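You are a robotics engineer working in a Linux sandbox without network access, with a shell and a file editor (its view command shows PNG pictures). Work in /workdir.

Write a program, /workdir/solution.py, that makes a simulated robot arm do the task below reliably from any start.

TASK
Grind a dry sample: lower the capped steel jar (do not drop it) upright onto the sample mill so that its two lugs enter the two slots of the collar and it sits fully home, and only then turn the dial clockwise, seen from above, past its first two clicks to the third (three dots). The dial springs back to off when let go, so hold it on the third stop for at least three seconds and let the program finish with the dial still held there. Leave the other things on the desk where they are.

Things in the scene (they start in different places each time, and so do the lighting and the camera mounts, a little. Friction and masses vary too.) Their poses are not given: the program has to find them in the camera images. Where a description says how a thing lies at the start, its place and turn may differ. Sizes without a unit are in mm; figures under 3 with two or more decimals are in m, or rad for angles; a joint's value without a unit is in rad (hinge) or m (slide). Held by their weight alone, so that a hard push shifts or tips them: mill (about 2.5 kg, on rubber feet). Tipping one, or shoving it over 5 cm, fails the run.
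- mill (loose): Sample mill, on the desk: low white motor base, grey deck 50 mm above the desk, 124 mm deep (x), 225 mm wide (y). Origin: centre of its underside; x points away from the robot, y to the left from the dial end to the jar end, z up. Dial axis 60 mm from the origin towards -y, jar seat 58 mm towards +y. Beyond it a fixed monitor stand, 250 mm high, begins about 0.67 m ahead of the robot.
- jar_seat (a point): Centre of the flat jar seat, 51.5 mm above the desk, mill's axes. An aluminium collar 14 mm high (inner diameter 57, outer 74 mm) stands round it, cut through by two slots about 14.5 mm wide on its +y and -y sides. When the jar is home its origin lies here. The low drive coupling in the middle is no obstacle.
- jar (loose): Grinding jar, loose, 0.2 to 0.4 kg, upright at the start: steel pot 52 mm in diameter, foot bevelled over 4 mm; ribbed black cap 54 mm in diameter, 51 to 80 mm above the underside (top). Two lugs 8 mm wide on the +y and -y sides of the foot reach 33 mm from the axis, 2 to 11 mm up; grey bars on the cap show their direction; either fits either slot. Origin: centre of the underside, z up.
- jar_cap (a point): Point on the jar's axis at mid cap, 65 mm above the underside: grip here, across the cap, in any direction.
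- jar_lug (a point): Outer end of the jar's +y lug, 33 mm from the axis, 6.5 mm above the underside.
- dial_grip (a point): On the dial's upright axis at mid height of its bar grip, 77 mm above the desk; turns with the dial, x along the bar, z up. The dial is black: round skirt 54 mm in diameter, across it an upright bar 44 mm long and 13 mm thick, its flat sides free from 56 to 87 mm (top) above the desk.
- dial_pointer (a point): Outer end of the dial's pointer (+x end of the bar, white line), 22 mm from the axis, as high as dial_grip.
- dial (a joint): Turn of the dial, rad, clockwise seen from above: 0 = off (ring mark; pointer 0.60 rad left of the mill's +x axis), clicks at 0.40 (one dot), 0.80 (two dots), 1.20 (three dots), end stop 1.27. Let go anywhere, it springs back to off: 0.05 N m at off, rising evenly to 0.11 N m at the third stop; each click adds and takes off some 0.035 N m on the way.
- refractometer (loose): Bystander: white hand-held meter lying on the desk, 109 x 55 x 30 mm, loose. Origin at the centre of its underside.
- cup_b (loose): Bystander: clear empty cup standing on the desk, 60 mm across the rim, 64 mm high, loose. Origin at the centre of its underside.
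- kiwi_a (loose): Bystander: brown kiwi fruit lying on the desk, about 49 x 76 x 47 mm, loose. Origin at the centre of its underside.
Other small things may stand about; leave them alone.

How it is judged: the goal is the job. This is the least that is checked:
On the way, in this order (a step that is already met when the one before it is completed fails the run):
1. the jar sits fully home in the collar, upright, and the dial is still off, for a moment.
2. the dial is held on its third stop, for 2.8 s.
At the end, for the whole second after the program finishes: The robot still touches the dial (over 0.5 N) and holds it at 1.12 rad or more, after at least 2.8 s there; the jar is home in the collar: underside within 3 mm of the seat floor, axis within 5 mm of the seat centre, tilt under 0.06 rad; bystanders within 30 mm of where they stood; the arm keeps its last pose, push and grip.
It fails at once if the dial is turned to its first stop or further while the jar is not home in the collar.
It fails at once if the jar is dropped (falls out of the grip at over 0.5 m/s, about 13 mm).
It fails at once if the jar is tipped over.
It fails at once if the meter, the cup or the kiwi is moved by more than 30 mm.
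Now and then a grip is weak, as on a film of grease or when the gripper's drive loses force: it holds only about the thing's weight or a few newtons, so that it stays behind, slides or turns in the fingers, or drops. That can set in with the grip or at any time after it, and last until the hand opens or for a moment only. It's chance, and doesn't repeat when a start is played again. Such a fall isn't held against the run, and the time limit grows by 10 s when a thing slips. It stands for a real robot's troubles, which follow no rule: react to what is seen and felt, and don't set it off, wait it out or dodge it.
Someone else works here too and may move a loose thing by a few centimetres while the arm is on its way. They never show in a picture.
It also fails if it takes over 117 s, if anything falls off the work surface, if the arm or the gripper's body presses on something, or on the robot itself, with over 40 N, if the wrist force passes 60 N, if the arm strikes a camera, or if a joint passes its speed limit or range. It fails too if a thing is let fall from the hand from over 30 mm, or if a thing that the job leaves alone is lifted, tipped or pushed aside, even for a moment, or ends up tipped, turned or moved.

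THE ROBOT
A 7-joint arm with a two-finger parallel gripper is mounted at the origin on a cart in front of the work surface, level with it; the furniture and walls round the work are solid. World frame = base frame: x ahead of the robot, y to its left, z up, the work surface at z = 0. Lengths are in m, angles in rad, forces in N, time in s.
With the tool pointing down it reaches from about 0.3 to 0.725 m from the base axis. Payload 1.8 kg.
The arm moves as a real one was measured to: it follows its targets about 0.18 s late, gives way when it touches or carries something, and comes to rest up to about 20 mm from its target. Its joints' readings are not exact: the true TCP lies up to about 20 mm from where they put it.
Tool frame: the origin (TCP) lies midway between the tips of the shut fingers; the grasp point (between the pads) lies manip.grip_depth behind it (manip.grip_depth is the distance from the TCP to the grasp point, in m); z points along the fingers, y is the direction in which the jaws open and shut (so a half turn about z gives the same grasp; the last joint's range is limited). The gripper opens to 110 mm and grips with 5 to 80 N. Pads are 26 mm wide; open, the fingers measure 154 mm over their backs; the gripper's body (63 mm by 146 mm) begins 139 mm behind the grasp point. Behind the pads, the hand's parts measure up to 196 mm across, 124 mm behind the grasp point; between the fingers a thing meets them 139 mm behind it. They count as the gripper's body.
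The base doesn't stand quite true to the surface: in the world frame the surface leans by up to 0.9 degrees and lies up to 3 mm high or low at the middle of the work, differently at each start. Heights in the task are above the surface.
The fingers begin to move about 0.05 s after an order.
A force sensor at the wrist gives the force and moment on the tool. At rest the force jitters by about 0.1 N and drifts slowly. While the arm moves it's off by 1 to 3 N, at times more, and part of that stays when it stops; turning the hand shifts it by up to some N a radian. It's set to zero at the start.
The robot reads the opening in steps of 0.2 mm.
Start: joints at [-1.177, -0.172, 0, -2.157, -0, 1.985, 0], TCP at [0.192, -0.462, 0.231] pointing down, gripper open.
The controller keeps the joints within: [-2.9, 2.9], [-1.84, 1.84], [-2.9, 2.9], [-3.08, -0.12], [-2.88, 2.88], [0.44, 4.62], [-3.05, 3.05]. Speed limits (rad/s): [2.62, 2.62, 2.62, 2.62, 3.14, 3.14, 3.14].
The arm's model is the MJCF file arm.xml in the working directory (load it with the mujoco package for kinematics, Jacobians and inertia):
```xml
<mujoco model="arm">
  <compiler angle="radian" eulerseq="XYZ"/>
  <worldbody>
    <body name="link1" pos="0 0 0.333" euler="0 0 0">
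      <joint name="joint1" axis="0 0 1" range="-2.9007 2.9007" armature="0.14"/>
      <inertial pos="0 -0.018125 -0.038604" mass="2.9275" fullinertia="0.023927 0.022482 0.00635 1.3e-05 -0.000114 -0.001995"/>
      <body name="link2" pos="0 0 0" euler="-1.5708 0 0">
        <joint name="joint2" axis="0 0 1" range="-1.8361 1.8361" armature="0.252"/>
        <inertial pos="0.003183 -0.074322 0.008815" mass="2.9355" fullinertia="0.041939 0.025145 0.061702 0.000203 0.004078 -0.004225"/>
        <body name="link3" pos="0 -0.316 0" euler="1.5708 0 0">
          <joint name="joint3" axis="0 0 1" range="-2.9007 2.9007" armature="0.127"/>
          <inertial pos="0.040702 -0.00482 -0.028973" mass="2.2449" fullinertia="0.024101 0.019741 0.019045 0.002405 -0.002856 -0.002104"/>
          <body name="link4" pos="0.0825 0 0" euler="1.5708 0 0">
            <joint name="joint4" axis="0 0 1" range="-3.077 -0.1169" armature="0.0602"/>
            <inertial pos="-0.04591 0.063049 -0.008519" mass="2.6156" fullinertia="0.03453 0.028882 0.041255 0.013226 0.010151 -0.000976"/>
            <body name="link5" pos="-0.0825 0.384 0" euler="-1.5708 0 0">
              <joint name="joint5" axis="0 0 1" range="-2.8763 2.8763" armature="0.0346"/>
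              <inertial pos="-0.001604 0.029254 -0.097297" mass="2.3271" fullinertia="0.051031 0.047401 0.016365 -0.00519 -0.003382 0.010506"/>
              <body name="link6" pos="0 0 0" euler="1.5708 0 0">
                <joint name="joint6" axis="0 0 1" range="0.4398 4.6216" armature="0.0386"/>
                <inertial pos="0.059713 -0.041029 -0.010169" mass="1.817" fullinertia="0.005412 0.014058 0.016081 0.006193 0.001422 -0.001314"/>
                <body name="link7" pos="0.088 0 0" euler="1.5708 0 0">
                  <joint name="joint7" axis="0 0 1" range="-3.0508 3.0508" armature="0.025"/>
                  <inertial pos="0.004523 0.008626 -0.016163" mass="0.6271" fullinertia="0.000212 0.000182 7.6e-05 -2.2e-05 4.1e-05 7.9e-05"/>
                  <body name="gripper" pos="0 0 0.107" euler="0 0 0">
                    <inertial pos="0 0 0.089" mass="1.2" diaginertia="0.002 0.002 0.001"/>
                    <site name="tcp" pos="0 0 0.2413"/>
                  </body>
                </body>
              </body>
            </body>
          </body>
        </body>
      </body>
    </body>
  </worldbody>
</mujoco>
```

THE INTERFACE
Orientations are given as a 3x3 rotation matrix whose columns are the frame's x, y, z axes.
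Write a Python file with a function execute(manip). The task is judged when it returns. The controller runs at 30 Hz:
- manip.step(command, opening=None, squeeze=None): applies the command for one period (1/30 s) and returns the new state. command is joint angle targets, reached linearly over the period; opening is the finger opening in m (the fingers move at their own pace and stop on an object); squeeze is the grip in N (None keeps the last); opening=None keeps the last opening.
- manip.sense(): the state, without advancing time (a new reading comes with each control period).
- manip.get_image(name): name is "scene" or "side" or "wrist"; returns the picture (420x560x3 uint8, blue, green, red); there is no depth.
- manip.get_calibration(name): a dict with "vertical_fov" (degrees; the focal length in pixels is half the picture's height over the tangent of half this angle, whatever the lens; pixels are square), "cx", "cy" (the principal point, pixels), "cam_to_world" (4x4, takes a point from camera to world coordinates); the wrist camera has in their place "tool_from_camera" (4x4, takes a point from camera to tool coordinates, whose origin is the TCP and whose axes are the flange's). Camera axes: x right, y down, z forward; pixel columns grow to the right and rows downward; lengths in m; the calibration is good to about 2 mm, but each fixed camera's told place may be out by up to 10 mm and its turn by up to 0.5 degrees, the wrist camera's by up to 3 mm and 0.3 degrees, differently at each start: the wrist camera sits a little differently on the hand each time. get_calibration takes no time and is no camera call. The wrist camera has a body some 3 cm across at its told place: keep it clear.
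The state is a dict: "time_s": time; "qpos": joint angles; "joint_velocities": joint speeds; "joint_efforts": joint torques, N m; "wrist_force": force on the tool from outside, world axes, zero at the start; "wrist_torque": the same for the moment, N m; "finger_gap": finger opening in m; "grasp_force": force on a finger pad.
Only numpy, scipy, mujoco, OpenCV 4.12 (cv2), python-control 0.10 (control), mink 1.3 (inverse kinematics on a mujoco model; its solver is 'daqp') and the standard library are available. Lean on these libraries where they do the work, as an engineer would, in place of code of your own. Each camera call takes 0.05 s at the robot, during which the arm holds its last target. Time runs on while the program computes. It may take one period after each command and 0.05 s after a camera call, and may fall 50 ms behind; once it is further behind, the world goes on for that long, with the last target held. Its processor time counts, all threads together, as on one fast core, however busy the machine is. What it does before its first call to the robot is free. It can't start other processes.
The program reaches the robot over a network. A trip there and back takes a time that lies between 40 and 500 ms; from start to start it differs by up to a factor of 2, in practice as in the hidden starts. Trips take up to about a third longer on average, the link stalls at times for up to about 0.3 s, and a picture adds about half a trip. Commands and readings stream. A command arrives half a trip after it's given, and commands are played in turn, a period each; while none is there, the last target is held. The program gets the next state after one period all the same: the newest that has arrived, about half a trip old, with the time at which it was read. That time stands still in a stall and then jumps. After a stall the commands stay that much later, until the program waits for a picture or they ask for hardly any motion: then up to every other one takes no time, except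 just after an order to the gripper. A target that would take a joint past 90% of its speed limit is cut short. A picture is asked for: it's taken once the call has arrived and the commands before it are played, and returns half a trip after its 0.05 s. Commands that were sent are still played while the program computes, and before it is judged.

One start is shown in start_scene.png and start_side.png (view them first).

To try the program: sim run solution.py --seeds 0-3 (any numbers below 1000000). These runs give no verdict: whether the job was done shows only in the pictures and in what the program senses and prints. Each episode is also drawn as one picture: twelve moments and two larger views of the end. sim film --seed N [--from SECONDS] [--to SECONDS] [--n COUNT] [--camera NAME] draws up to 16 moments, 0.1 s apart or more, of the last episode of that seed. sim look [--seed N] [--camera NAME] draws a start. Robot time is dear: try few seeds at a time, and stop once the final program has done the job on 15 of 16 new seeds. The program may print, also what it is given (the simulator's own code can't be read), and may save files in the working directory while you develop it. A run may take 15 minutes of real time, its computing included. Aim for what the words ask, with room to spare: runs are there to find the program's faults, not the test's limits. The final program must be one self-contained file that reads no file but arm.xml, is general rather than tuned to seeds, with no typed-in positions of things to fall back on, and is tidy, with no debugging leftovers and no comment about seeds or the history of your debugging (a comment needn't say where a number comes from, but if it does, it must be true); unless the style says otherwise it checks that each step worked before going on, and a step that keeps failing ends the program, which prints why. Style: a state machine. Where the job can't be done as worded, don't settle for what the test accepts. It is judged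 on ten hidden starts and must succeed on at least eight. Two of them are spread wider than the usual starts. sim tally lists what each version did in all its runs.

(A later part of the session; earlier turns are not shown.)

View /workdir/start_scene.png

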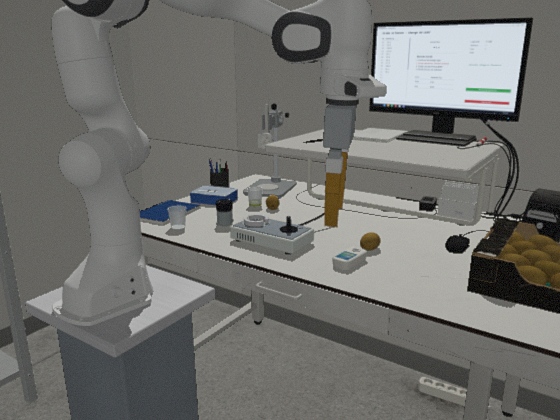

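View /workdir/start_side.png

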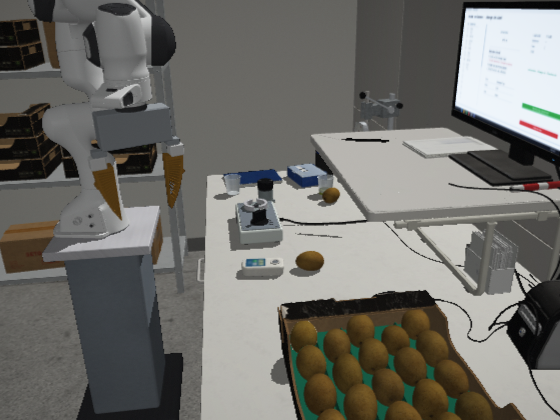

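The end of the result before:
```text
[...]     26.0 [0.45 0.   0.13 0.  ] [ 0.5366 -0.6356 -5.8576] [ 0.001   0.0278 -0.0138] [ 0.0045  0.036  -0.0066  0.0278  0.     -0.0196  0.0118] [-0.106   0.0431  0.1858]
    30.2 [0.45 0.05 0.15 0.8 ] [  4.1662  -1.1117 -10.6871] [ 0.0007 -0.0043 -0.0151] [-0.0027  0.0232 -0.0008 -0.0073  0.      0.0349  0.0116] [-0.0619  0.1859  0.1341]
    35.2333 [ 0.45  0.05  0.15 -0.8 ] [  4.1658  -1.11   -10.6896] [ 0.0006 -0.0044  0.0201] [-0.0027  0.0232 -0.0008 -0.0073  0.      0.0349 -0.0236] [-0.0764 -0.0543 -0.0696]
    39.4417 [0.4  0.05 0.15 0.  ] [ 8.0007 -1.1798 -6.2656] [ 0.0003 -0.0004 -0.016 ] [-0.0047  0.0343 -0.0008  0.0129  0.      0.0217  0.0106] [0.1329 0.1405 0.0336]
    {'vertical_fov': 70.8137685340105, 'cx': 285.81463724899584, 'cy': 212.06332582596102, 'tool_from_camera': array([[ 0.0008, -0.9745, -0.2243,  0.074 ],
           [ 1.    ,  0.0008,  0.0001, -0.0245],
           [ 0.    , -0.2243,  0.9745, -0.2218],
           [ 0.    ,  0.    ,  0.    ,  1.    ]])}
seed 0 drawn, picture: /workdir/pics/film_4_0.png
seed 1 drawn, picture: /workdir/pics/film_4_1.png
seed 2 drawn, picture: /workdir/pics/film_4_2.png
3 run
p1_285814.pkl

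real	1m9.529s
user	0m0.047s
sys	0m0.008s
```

```bash
cd /workdir; python - <<'E'
import cv2,numpy as np,pickle
cal,shots,log=pickle.load(open('data/p1_285814.pkl','rb'))
ims=[s[0]['wrist'] for s in shots]
cv2.imwrite('m.png',np.vstack([np.hstack(ims[i*3:i*3+3]) for i in range(3)]))
import matplotlib; matplotlib.use('Agg'); import matplotlib.pyplot as plt
t=np.array([s['time_s'] for q,s in log]);Q=np.array([q for q,s in log]);P=np.array([s['qpos'] for q,s in log]);E=np.array([s['joint_efforts'] for q,s in log])
f,a=plt.subplots(7,2,figsize=(20,14))
for j in range(7):
    a[j,0].plot(Q[:,j]);a[j,0].plot(P[:,j]);a[j,1].plot(E[:,j])
plt.tight_layout();plt.savefig('p.png',dpi=90)
print(np.round(np.diff(t)[:260],3))
E
```

View /workdir/m.png

View /workdir/p.png

```text
[0.    0.    0.    0.    0.    0.    0.042 0.025 0.033 0.033 0.025 0.033
 0.042 0.033 0.033 0.042 0.025 0.025 0.033 0.05  0.033 0.033 0.025 0.025
 0.042 0.025 0.05  0.017 0.033 0.042 0.042 0.033 0.017 0.042 0.042 0.025
 0.042 0.017 0.05  0.017 0.042 0.033 0.033 0.017 0.033 0.042 0.042 0.017
 0.033 0.058 0.017 0.05  0.033 0.025 0.033 0.042 0.033 0.025 0.033 0.033
 0.042 0.025 0.025 0.05  0.025 0.042 0.033 0.025 0.042 0.033 0.025 0.025
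 0.05  0.033 0.033 0.033 0.033 0.033 0.017 0.042 0.042 0.033 0.025 0.033
 0.033 0.025 0.042 0.042 0.033 0.033 0.033 0.033 0.033 0.033 0.033 0.025
 0.033 0.042 0.033 0.025 0.025 0.05  0.025 0.033 0.042 0.033 0.033 0.033
 0.025 2.308 0.033 0.042 0.033 0.017 0.033 0.05  0.017 0.05  0.033 0.033
 0.025 0.042 0.025 0.042 0.033 0.033 0.025 0.025 0.042 0.042 0.033 0.025
 0.033 0.025 0.05  0.033 0.033 0.033 0.033 0.033 0.033 0.033 0.033 0.025
 0.042 0.017 0.033 0.05  0.033 0.033 0.025 0.042 0.033 0.025 0.033 0.042
 0.025 0.025 0.042 0.033 0.042 0.025 0.042 0.033 0.025 0.033 0.042 0.025
 0.025 0.033 0.033 0.033 0.05  0.025 0.042 0.025 0.042 0.025 0.033 0.042
 2.283 0.05  0.025 0.042 0.033 0.033 0.017 0.05  0.017 0.05  0.025 0.033
 0.042 0.025 0.017 0.058 0.033 0.033 0.025 0.025 0.042 0.033 0.042 0.033
 0.025 0.042 0.033 0.033 0.033 0.033 0.033 0.033 0.025 0.042 0.033 0.033
 0.033 0.033 0.033 0.033 0.033 0.033 0.033 0.025 0.025 0.05  0.025 0.025
 0.042 0.033 0.042 0.025 0.033 0.042 0.025 0.033 0.033 0.042 0.033 0.033
 0.025 0.033 0.042 0.033 0.017 0.033 0.042 0.033 0.042 0.025 0.033 2.317
 0.025 0.025 0.042 0.042 0.025 0.042 0.025 0.042]
```

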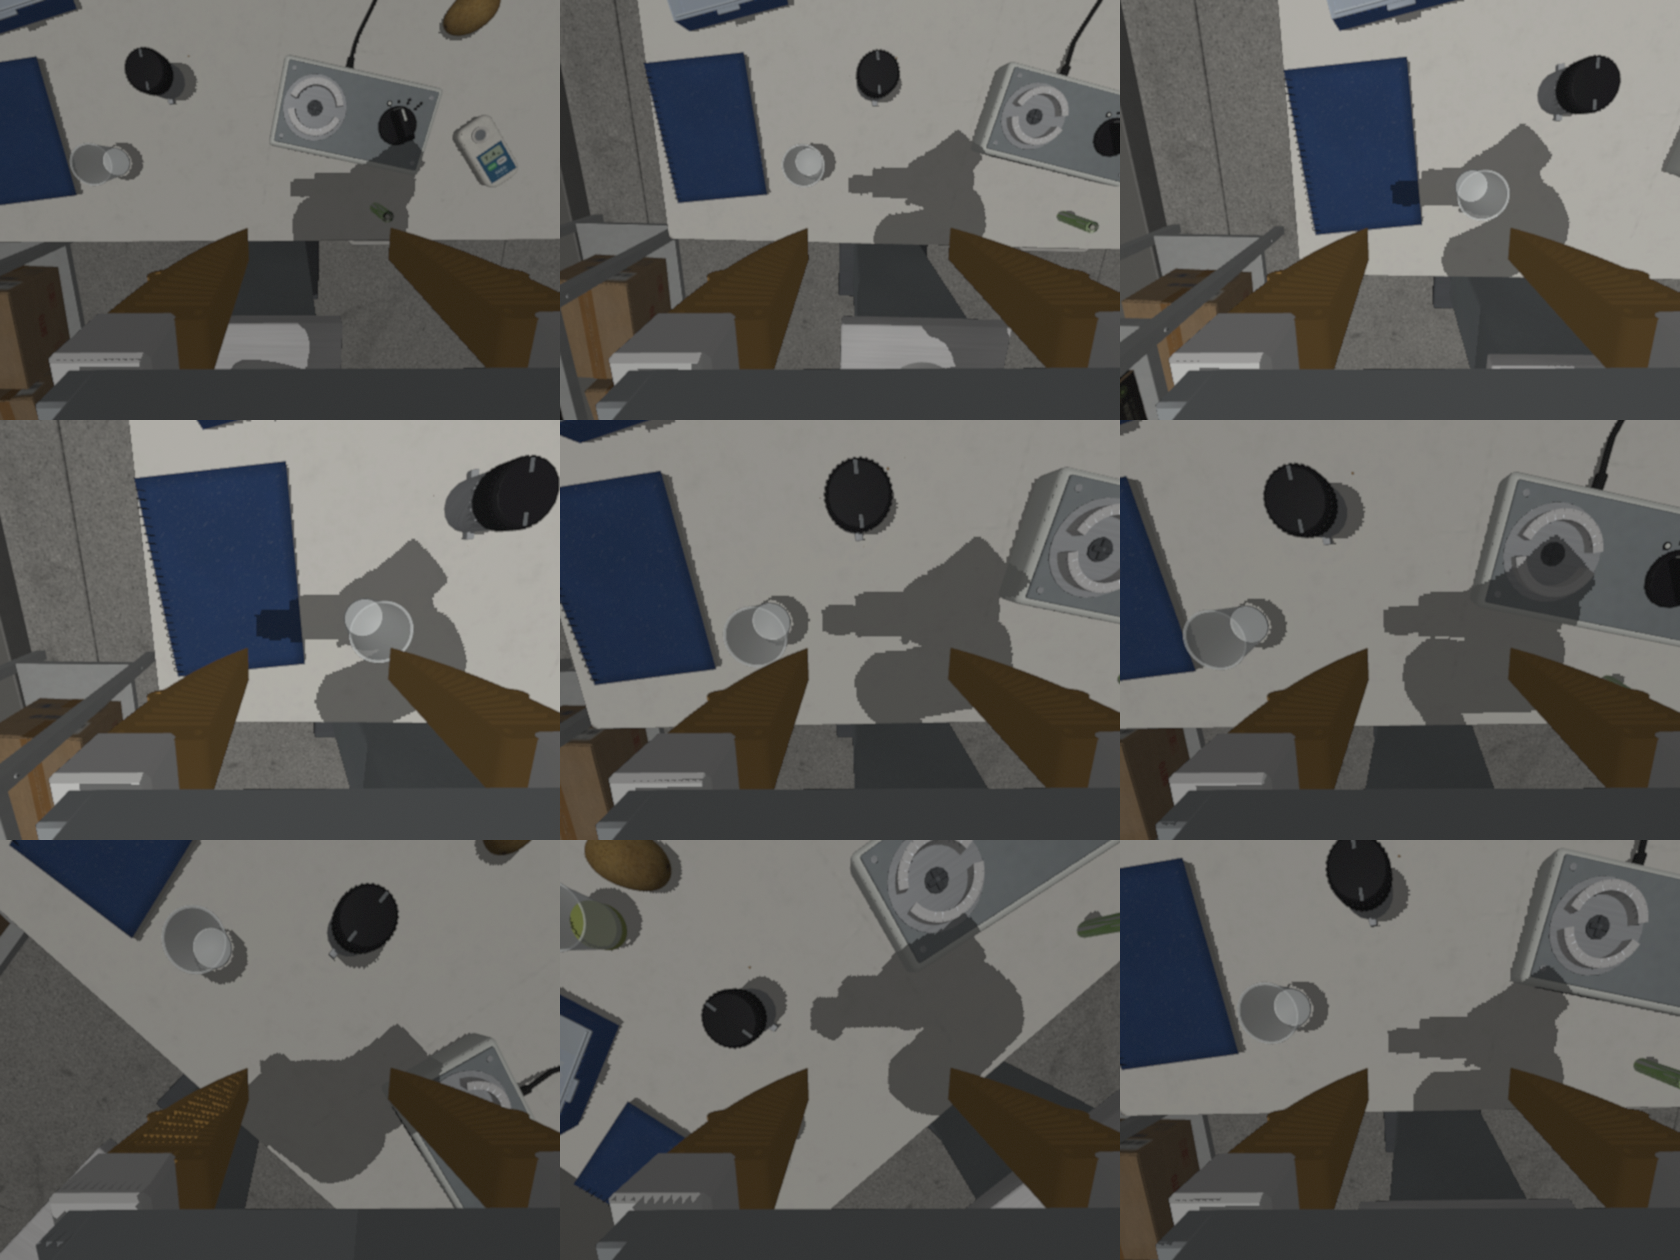

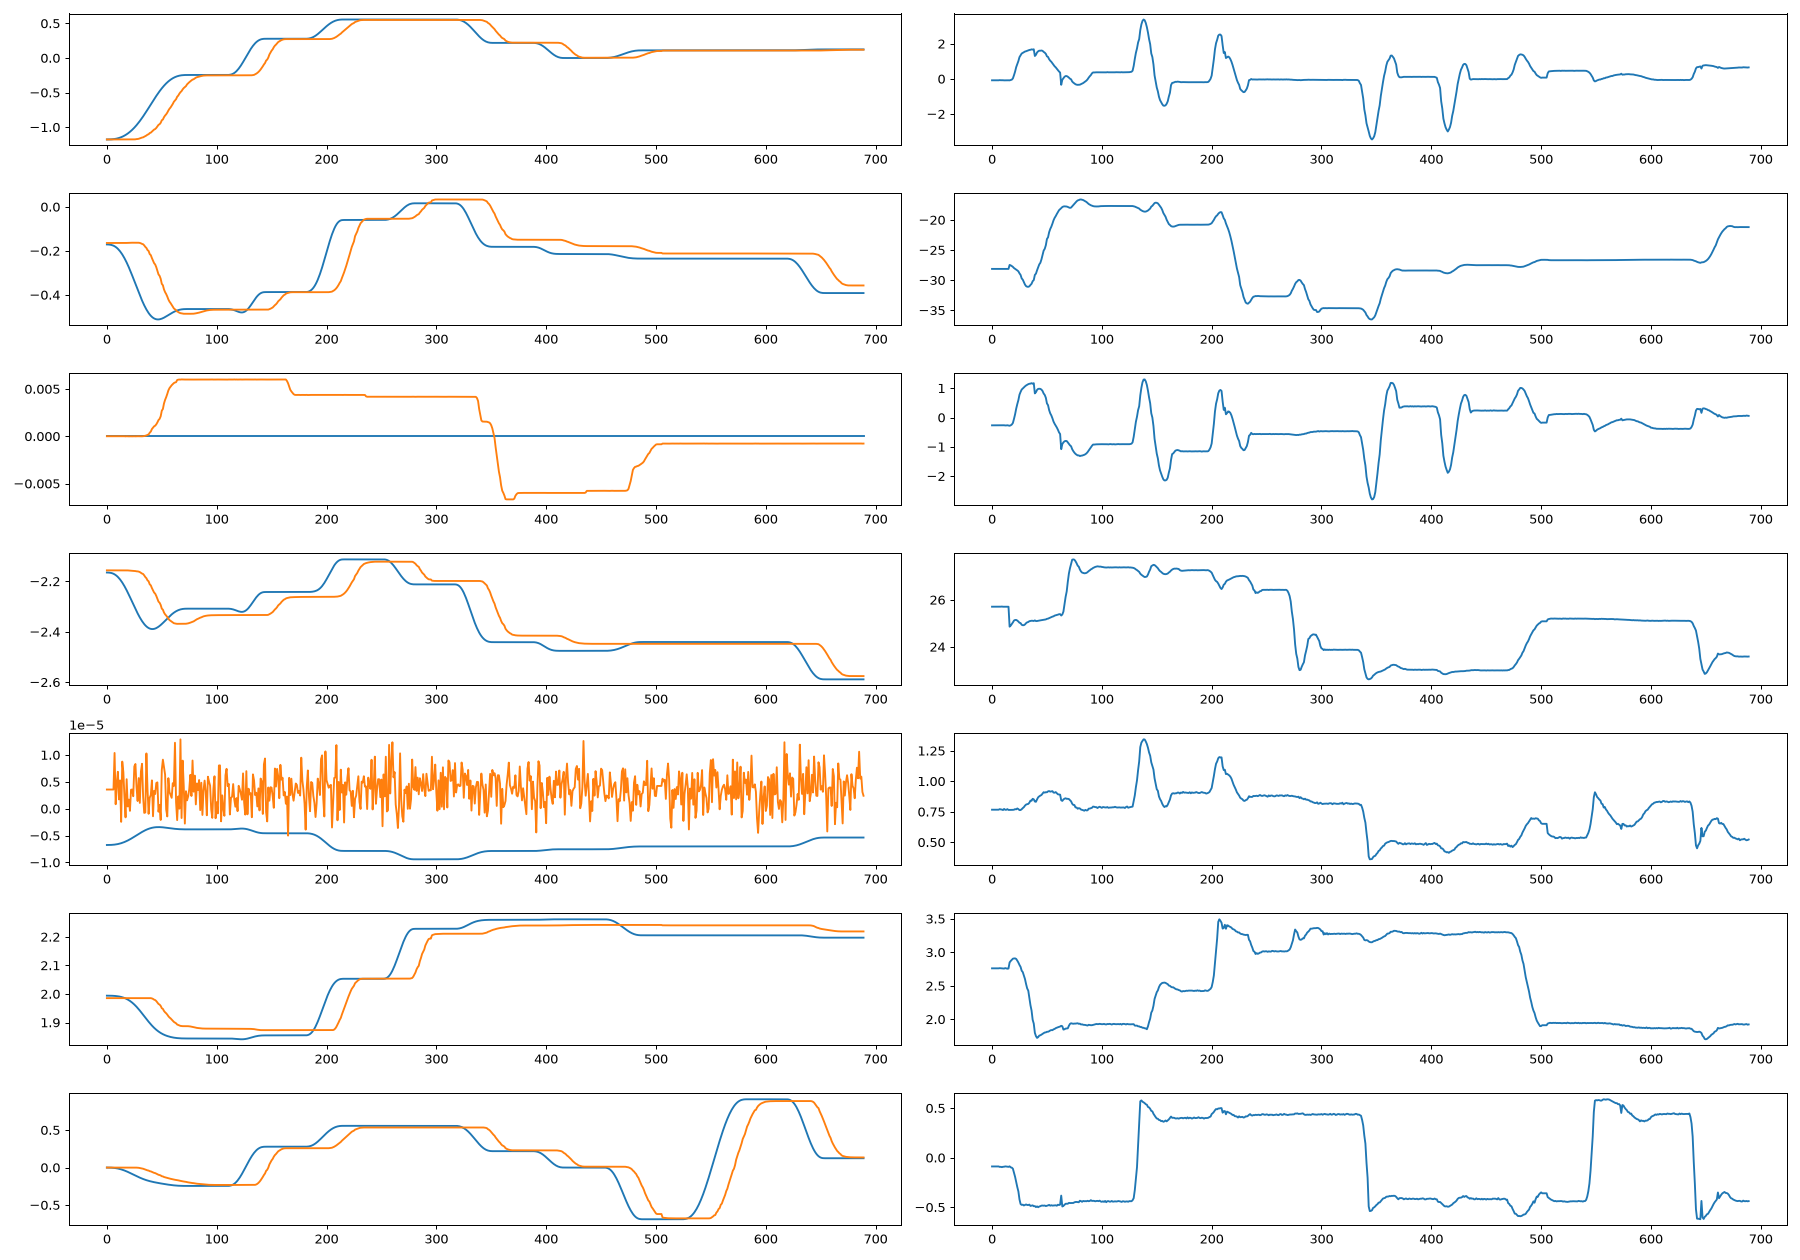

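```bash
cd /workdir; cat > ident.py <<'E'
import cv2,numpy as np,pickle,mujoco
from probe1 import *
np.set_printoptions(precision=3,suppress=True,linewidth=200)
cal,shots,log=pickle.load(open('data/p1_285814.pkl','rb'))
ims=[s[0]['wrist'] for s in shots]
z=lambda im,x,y,w=200,h=150:cv2.resize(cv2.convertScaleAbs(im[y:y+h,x:x+w],alpha=1.6),(800,600),interpolation=cv2.INTER_CUBIC)
cv2.imwrite('m.png',np.vstack([np.hstack([z(ims[0],260,40),z(ims[5],360,40)]),np.hstack([z(ims[4],240,25,133,100),z(ims[8],360,0)])]))
Q=np.array([q for q,s in log]);P=np.array([s['qpos'] for q,s in log]);E=np.array([s['joint_efforts'] for q,s in log]);t=np.array([s['time_s'] for q,s in log])
idx=np.where(np.diff(t)>1)[0]+1
for off in [0,.1,.2413]:
  A=[];b=[]
  for i in idx:
    q=P[i];p,R=fk(q);D.qvel[:]=0;mujoco.mj_forward(M,D);g=D.qfrc_bias.copy()
    J=np.zeros((6,7));mujoco.mj_jac(M,D,J[:3],J[3:],p-off*R[:,2],M.nbody-1)
    e=Q[i-1]-q
    if off==0: print(E[i]-g,e)
    A.append(np.c_[np.diag(e),J[:3].T@J[:3]@e,J[3:].T@J[3:]@e,np.eye(7)]);b.append(E[i]-g)
  A=np.vstack(A);b=np.hstack(b);x=np.linalg.lstsq(A,b,rcond=1e-5)[0];print(off,x,np.std(A@x-b))
E
python ident.py
```

View /workdir/m.png

```text
[ 0.373 -1.002 -0.423  1.961  0.023 -0.786 -0.443] [ 0.007  0.003 -0.006  0.025 -0.    -0.034 -0.013]
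[-0.184 -1.369 -0.763  1.91   0.15  -0.225  0.401] [ 0.005  0.    -0.004  0.02  -0.    -0.018  0.021]
[-0.033 -1.945 -0.508  1.696  0.191  0.418  0.427] [ 0.006 -0.005 -0.004  0.009 -0.    -0.     0.022]
[-0.06  -1.969 -0.501  0.309  0.197  0.695  0.434] [ 0.006 -0.017 -0.004 -0.014 -0.     0.017  0.022]
[ 0.116 -2.494  0.493 -0.235 -0.123  0.704 -0.421] [-0.003 -0.032  0.006 -0.026 -0.     0.02  -0.011]
[-0.014 -2.671  0.367 -0.239 -0.128  0.709 -0.42 ] [-0.004 -0.036  0.006 -0.028 -0.     0.02  -0.012]
[ 0.465 -2.637  0.312  1.531 -0.113 -0.759 -0.446] [ 0.003 -0.023  0.001  0.007 -0.    -0.035 -0.012]
[-0.067 -2.627 -0.199  1.524  0.206 -0.767  0.443] [ 0.003 -0.023  0.001  0.007 -0.    -0.035  0.024]
0 [ 19.84   37.19   74.436  47.991  -0.02   20.     16.984 157.483   8.117  -0.039  -0.862  -0.15    0.473  -0.001   0.005  -0.112] 0.11946372629869006
0.1 [ 30.564  36.87   64.254  38.61   -0.075  21.954  13.571 284.599  11.528  -0.121  -0.424  -0.208   0.133  -0.011  -0.026  -0.104] 0.0803834498163592
0.2413 [ 45.88   27.007  49.019  28.493  -0.099  24.164   9.601 386.017  15.496  -0.197  -0.135  -0.256  -0.121   0.016  -0.093  -0.095] 0.02991053605434932
```

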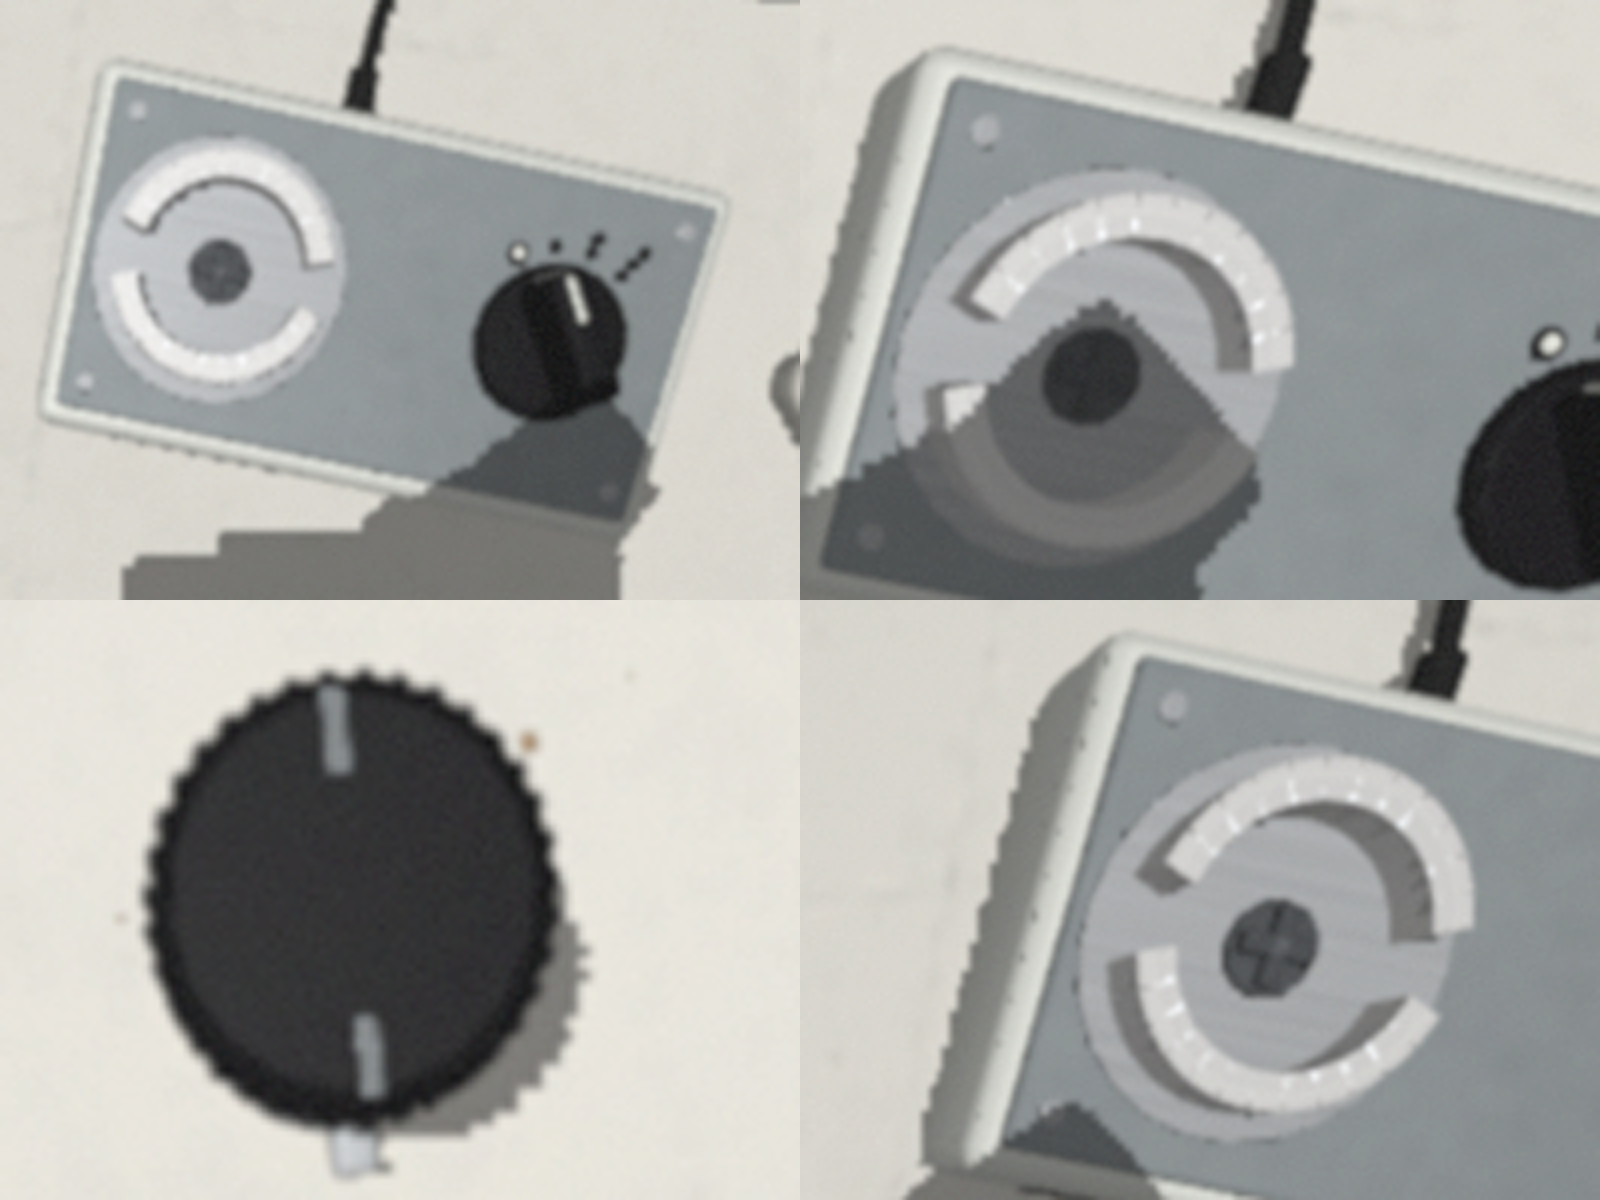

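```bash
cd /workdir; cat > probe2.py <<'E'
exec(open('probe1.py').read().split('def execute')[0])
def execute(manip):
    s=manip.sense(); q=s['qpos'].copy(); log=[]
    def go(q1,T):
        nonlocal q
        q0=q.copy(); n=int(T*30)
        for i in range(n):
            u=(i+1)/n; u=u*u*(3-2*u); q=q0+(q1-q0)*u; log.append((q,manip.step(q)))
    rng=np.random.default_rng(0)
    for P in [(.40,0.0,.2),(.52,.25,.2),(.48,0.05,.18)]:
        qc=ik(np.array(P),down(0),np.array([0,0,0,-2.2,0,2.2,0.]))
        go(qc,3)
        for k in range(9):
            while True:
                d=rng.uniform(-1,1,7)*np.array([.06,.07,.06,.08,.1,.1,.1])
                if fk(qc+d)[0][2]>.15: break
            go(qc+d,rng.choice([.8,1.5,3])); go(q,1)
    pickle.dump(log,open('data/ident.pkl','wb'))
E
(sed '/^def execute/,$d' probe1.py; sed 1d probe2.py) > p2.py; sim run p2.py --seeds 3
sed -e "s/for tgt,T in \[.*\]:/for tgt,T in [((.47,0.0,.30,0),2.5),((.47,.12,.30,0),1.2),((.47,.27,.14,0),1.5),((.5,.22,.14,.7),1.2),((.47,.05,.14,0),1.5),((.5,0,.14,-.7),1.2),((.47,0.08,.14,-1.4),1.2),((.47,-0.05,.14,.6),2),((.53,0.02,.14,0),1.2)]:/" -e "s/for c in cal}; s=/for c in ['wrist']}; s=/" -e "s/p1_%d.pkl'%int(cal\['wrist'\]\['cx'\]\*1000)/p3_%d.pkl'%shots[0][0]['wrist'].sum()/" -e "s/; print(s\['time_s'\].*//" -e "s/print(cal\['wrist'\])/print(shots[0][0]['wrist'].sum())/" probe1.py > p3.py; sim run p3.py --seeds 8,10,11,5; ls data
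```

```text
seed 3: ran (86.66 s)
  peaks (forces smoothed over 0.04 s; joint_speed as a share of its limit): {'wrist_N': 1.12, 'joint_speed': 0.22}
seed 3 drawn, picture: /workdir/pics/film_5_3.png
1 run
seed 8: ran (31.3 s)
  peaks (forces smoothed over 0.04 s; joint_speed as a share of its limit): {'wrist_N': 1.25, 'joint_speed': 0.67}; upsets: ['jar was moved 16 mm at 8.7 s']
  printed:
    [ 0.1917 -0.4614  0.2276 -1.177 ] [[ 0.3837 -0.9235 -0.0025]
     [-0.9234 -0.3837  0.0061]
     [-0.0066 -0.     -1.    ]]
    73753378
seed 10: ran (32.21 s)
  peaks (forces smoothed over 0.04 s; joint_speed as a share of its limit): {'wrist_N': 1.21, 'joint_speed': 0.67}
  printed:
    [ 0.1917 -0.4614  0.2276 -1.177 ] [[ 0.3837 -0.9235 -0.0025]
     [-0.9234 -0.3837  0.0061]
     [-0.0066 -0.     -1.    ]]
    66137861
seed 11: ran (31.08 s)
  peaks (forces smoothed over 0.04 s; joint_speed as a share of its limit): {'wrist_N': 1.28, 'joint_speed': 0.67}
  printed:
    [ 0.1917 -0.4614  0.2277 -1.177 ] [[ 0.3837 -0.9235 -0.0025]
     [-0.9234 -0.3837  0.0061]
     [-0.0066 -0.     -1.    ]]
    70179213
seed 5: ran (32.38 s)
  peaks (forces smoothed over 0.04 s; joint_speed as a share of its limit): {'wrist_N': 1.24, 'joint_speed': 0.67}
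  printed:
    [ 0.1917 -0.4614  0.2276 -1.177 ] [[ 0.3837 -0.9235 -0.0025]
     [-0.9234 -0.3837  0.0061]
     [-0.0066 -0.     -1.    ]]
    74915520
seed 5 drawn, picture: /workdir/pics/film_9_5.png
seed 8 drawn, picture: /workdir/pics/film_9_8.png
seed 10 drawn, picture: /workdir/pics/film_9_10.png
seed 11 drawn, picture: /workdir/pics/film_9_11.png
4 run
ident.pkl
p1_285814.pkl
p3_66137861.pkl
p3_70179213.pkl
p3_73753378.pkl
p3_74915520.pkl
```

```bash
cd /workdir; cat > ident2.py <<'E'
import cv2,numpy as np,pickle,mujoco,glob
from probe1 import *
import matplotlib; matplotlib.use('Agg'); import matplotlib.pyplot as plt
from scipy.signal import savgol_filter
np.set_printoptions(precision=3,suppress=True,linewidth=200)
log=pickle.load(open('data/ident.pkl','rb'))
Q=np.array([q for q,s in log]);G=lambda k:np.array([s[k] for q,s in log]);P=G('qpos');E=G('joint_efforts');t=G('time_s');V=G('joint_velocities')
Kq=np.diag([40,30,50,25,35,25,10.]);Kx=np.diag([400,400,400,15,15,15.])
g=[];Ks=[];Js=[]
for q in P:
    p,R=fk(q);mujoco.mj_forward(M,D);g.append(D.qfrc_bias.copy())
    J=np.zeros((6,7));mujoco.mj_jacBody(M,D,J[:3],J[3:],M.nbody-1);Ks.append(Kq+J.T@Kx@J);Js.append(J)
g=np.array(g);Ks=np.array(Ks)
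f,a=plt.subplots(7,3,figsize=(20,15))
still=np.array([i>28 and np.abs(Q[i]-Q[i-28]).max()<1e-9 for i in range(len(Q))])
Ke=np.einsum('nij,nj->ni',Ks,Q-P)
for j in range(7):
    a[j,0].scatter(V[:,j],(E-g)[:,j],s=2,c=t);a[j,0].set_xlim(-.15,.15);a[j,0].grid()
    a[j,1].plot(t,(E-g)[:,j]);a[j,1].plot(t[still],Ke[still,j],'r.')
    a[j,2].plot(t[200:1000],Q[200:1000,j],t[200:1000],P[200:1000,j])
print(((E-g)-Ke)[still][::2])
print((np.arange(len(t))/30-t)[::100])
plt.tight_layout();plt.savefig('p.png',dpi=90)
rows=[]
for fn in sorted(glob.glob('data/p3*')):
    cal,shots,log=pickle.load(open(fn,'rb'));rows.append(np.hstack([shots[i][0]['wrist'][:300] for i in (1,2,5)]))
cv2.imwrite('m.png',np.vstack(rows))
E
python ident2.py
```

View /workdir/p.png

View /workdir/m.png

```text
[[-0.091 -0.378 -0.211 -0.269  0.019 -0.135 -0.107]
 [-0.088 -0.385 -0.209 -0.265  0.019 -0.135 -0.095]
 [-0.035 -0.341 -0.148 -0.317  0.027 -0.145 -0.102]
 [-0.067 -0.378 -0.176 -0.278  0.019 -0.135 -0.103]
 [-0.067 -0.381 -0.171 -0.273  0.021 -0.14  -0.102]
 [-0.026 -0.439 -0.162 -0.226  0.03  -0.124 -0.098]
 [-0.087 -0.402 -0.188 -0.273  0.016 -0.136 -0.086]
 [-0.093 -0.409 -0.191 -0.271  0.016 -0.134 -0.092]
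 [-0.052 -0.391 -0.169 -0.256  0.017 -0.139 -0.094]
 [-0.055 -0.407 -0.177 -0.243  0.015 -0.11  -0.089]
 [-0.054 -0.409 -0.176 -0.242  0.013 -0.107 -0.087]
 [-0.055 -0.459 -0.2   -0.19   0.023 -0.095 -0.091]
 [-0.032 -0.449 -0.171 -0.202  0.03  -0.129 -0.113]
 [-0.041 -0.453 -0.173 -0.207  0.03  -0.127 -0.108]
 [ 0.104 -0.481  0.133 -0.197  0.035 -0.117 -0.096]
 [ 0.085 -0.476  0.105 -0.213  0.04  -0.116 -0.095]
 [ 0.083 -0.469  0.118 -0.209  0.032 -0.113 -0.092]
 [ 0.091 -0.47   0.116 -0.209  0.035 -0.12  -0.094]
 [ 0.168 -0.383  0.202 -0.284  0.023 -0.132 -0.083]
 [ 0.174 -0.388  0.202 -0.284  0.016 -0.133 -0.08 ]
 [ 0.171 -0.393  0.192 -0.272  0.041 -0.141 -0.096]
 [ 0.179 -0.471  0.192 -0.205  0.058 -0.138 -0.107]
 [ 0.177 -0.466  0.193 -0.204  0.057 -0.141 -0.108]
 [ 0.1   -0.432  0.125 -0.245  0.041 -0.131 -0.085]
 [ 0.072 -0.524  0.081 -0.168  0.044 -0.097 -0.097]
 [ 0.07  -0.52   0.081 -0.173  0.044 -0.097 -0.095]
 [ 0.147 -0.475  0.17  -0.204  0.039 -0.11  -0.096]
 [-0.053 -0.503 -0.103 -0.2    0.009 -0.084 -0.084]
 [-0.048 -0.504 -0.102 -0.196  0.006 -0.09  -0.087]
 [-0.087 -0.467 -0.133 -0.241  0.01  -0.101 -0.088]
 [-0.011 -0.487 -0.068 -0.214  0.024 -0.122 -0.104]
 [-0.015 -0.492 -0.067 -0.215  0.034 -0.123 -0.105]
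 [-0.07  -0.466 -0.11  -0.226  0.013 -0.099 -0.09 ]
 [-0.026 -0.376 -0.046 -0.325  0.011 -0.128 -0.084]
 [-0.028 -0.373 -0.054 -0.322  0.006 -0.123 -0.093]
 [-0.038 -0.463 -0.074 -0.242  0.023 -0.129 -0.106]
 [-0.12  -0.435 -0.16  -0.27   0.01  -0.106 -0.086]
 [-0.116 -0.44  -0.161 -0.265  0.007 -0.105 -0.088]
 [-0.04  -0.365 -0.08  -0.339  0.024 -0.168 -0.098]
 [-0.002 -0.615 -0.044 -0.162  0.045 -0.107 -0.089]
 [-0.007 -0.57  -0.031 -0.18   0.042 -0.112 -0.094]]
[0.    0.1   0.108 0.1   0.1   0.1   0.1   0.1   0.1   0.1   0.1   0.108 0.1   0.108 0.1   0.117 0.1   0.1   0.1   0.1   0.1   0.1   0.1   0.1   0.1   0.167]
```

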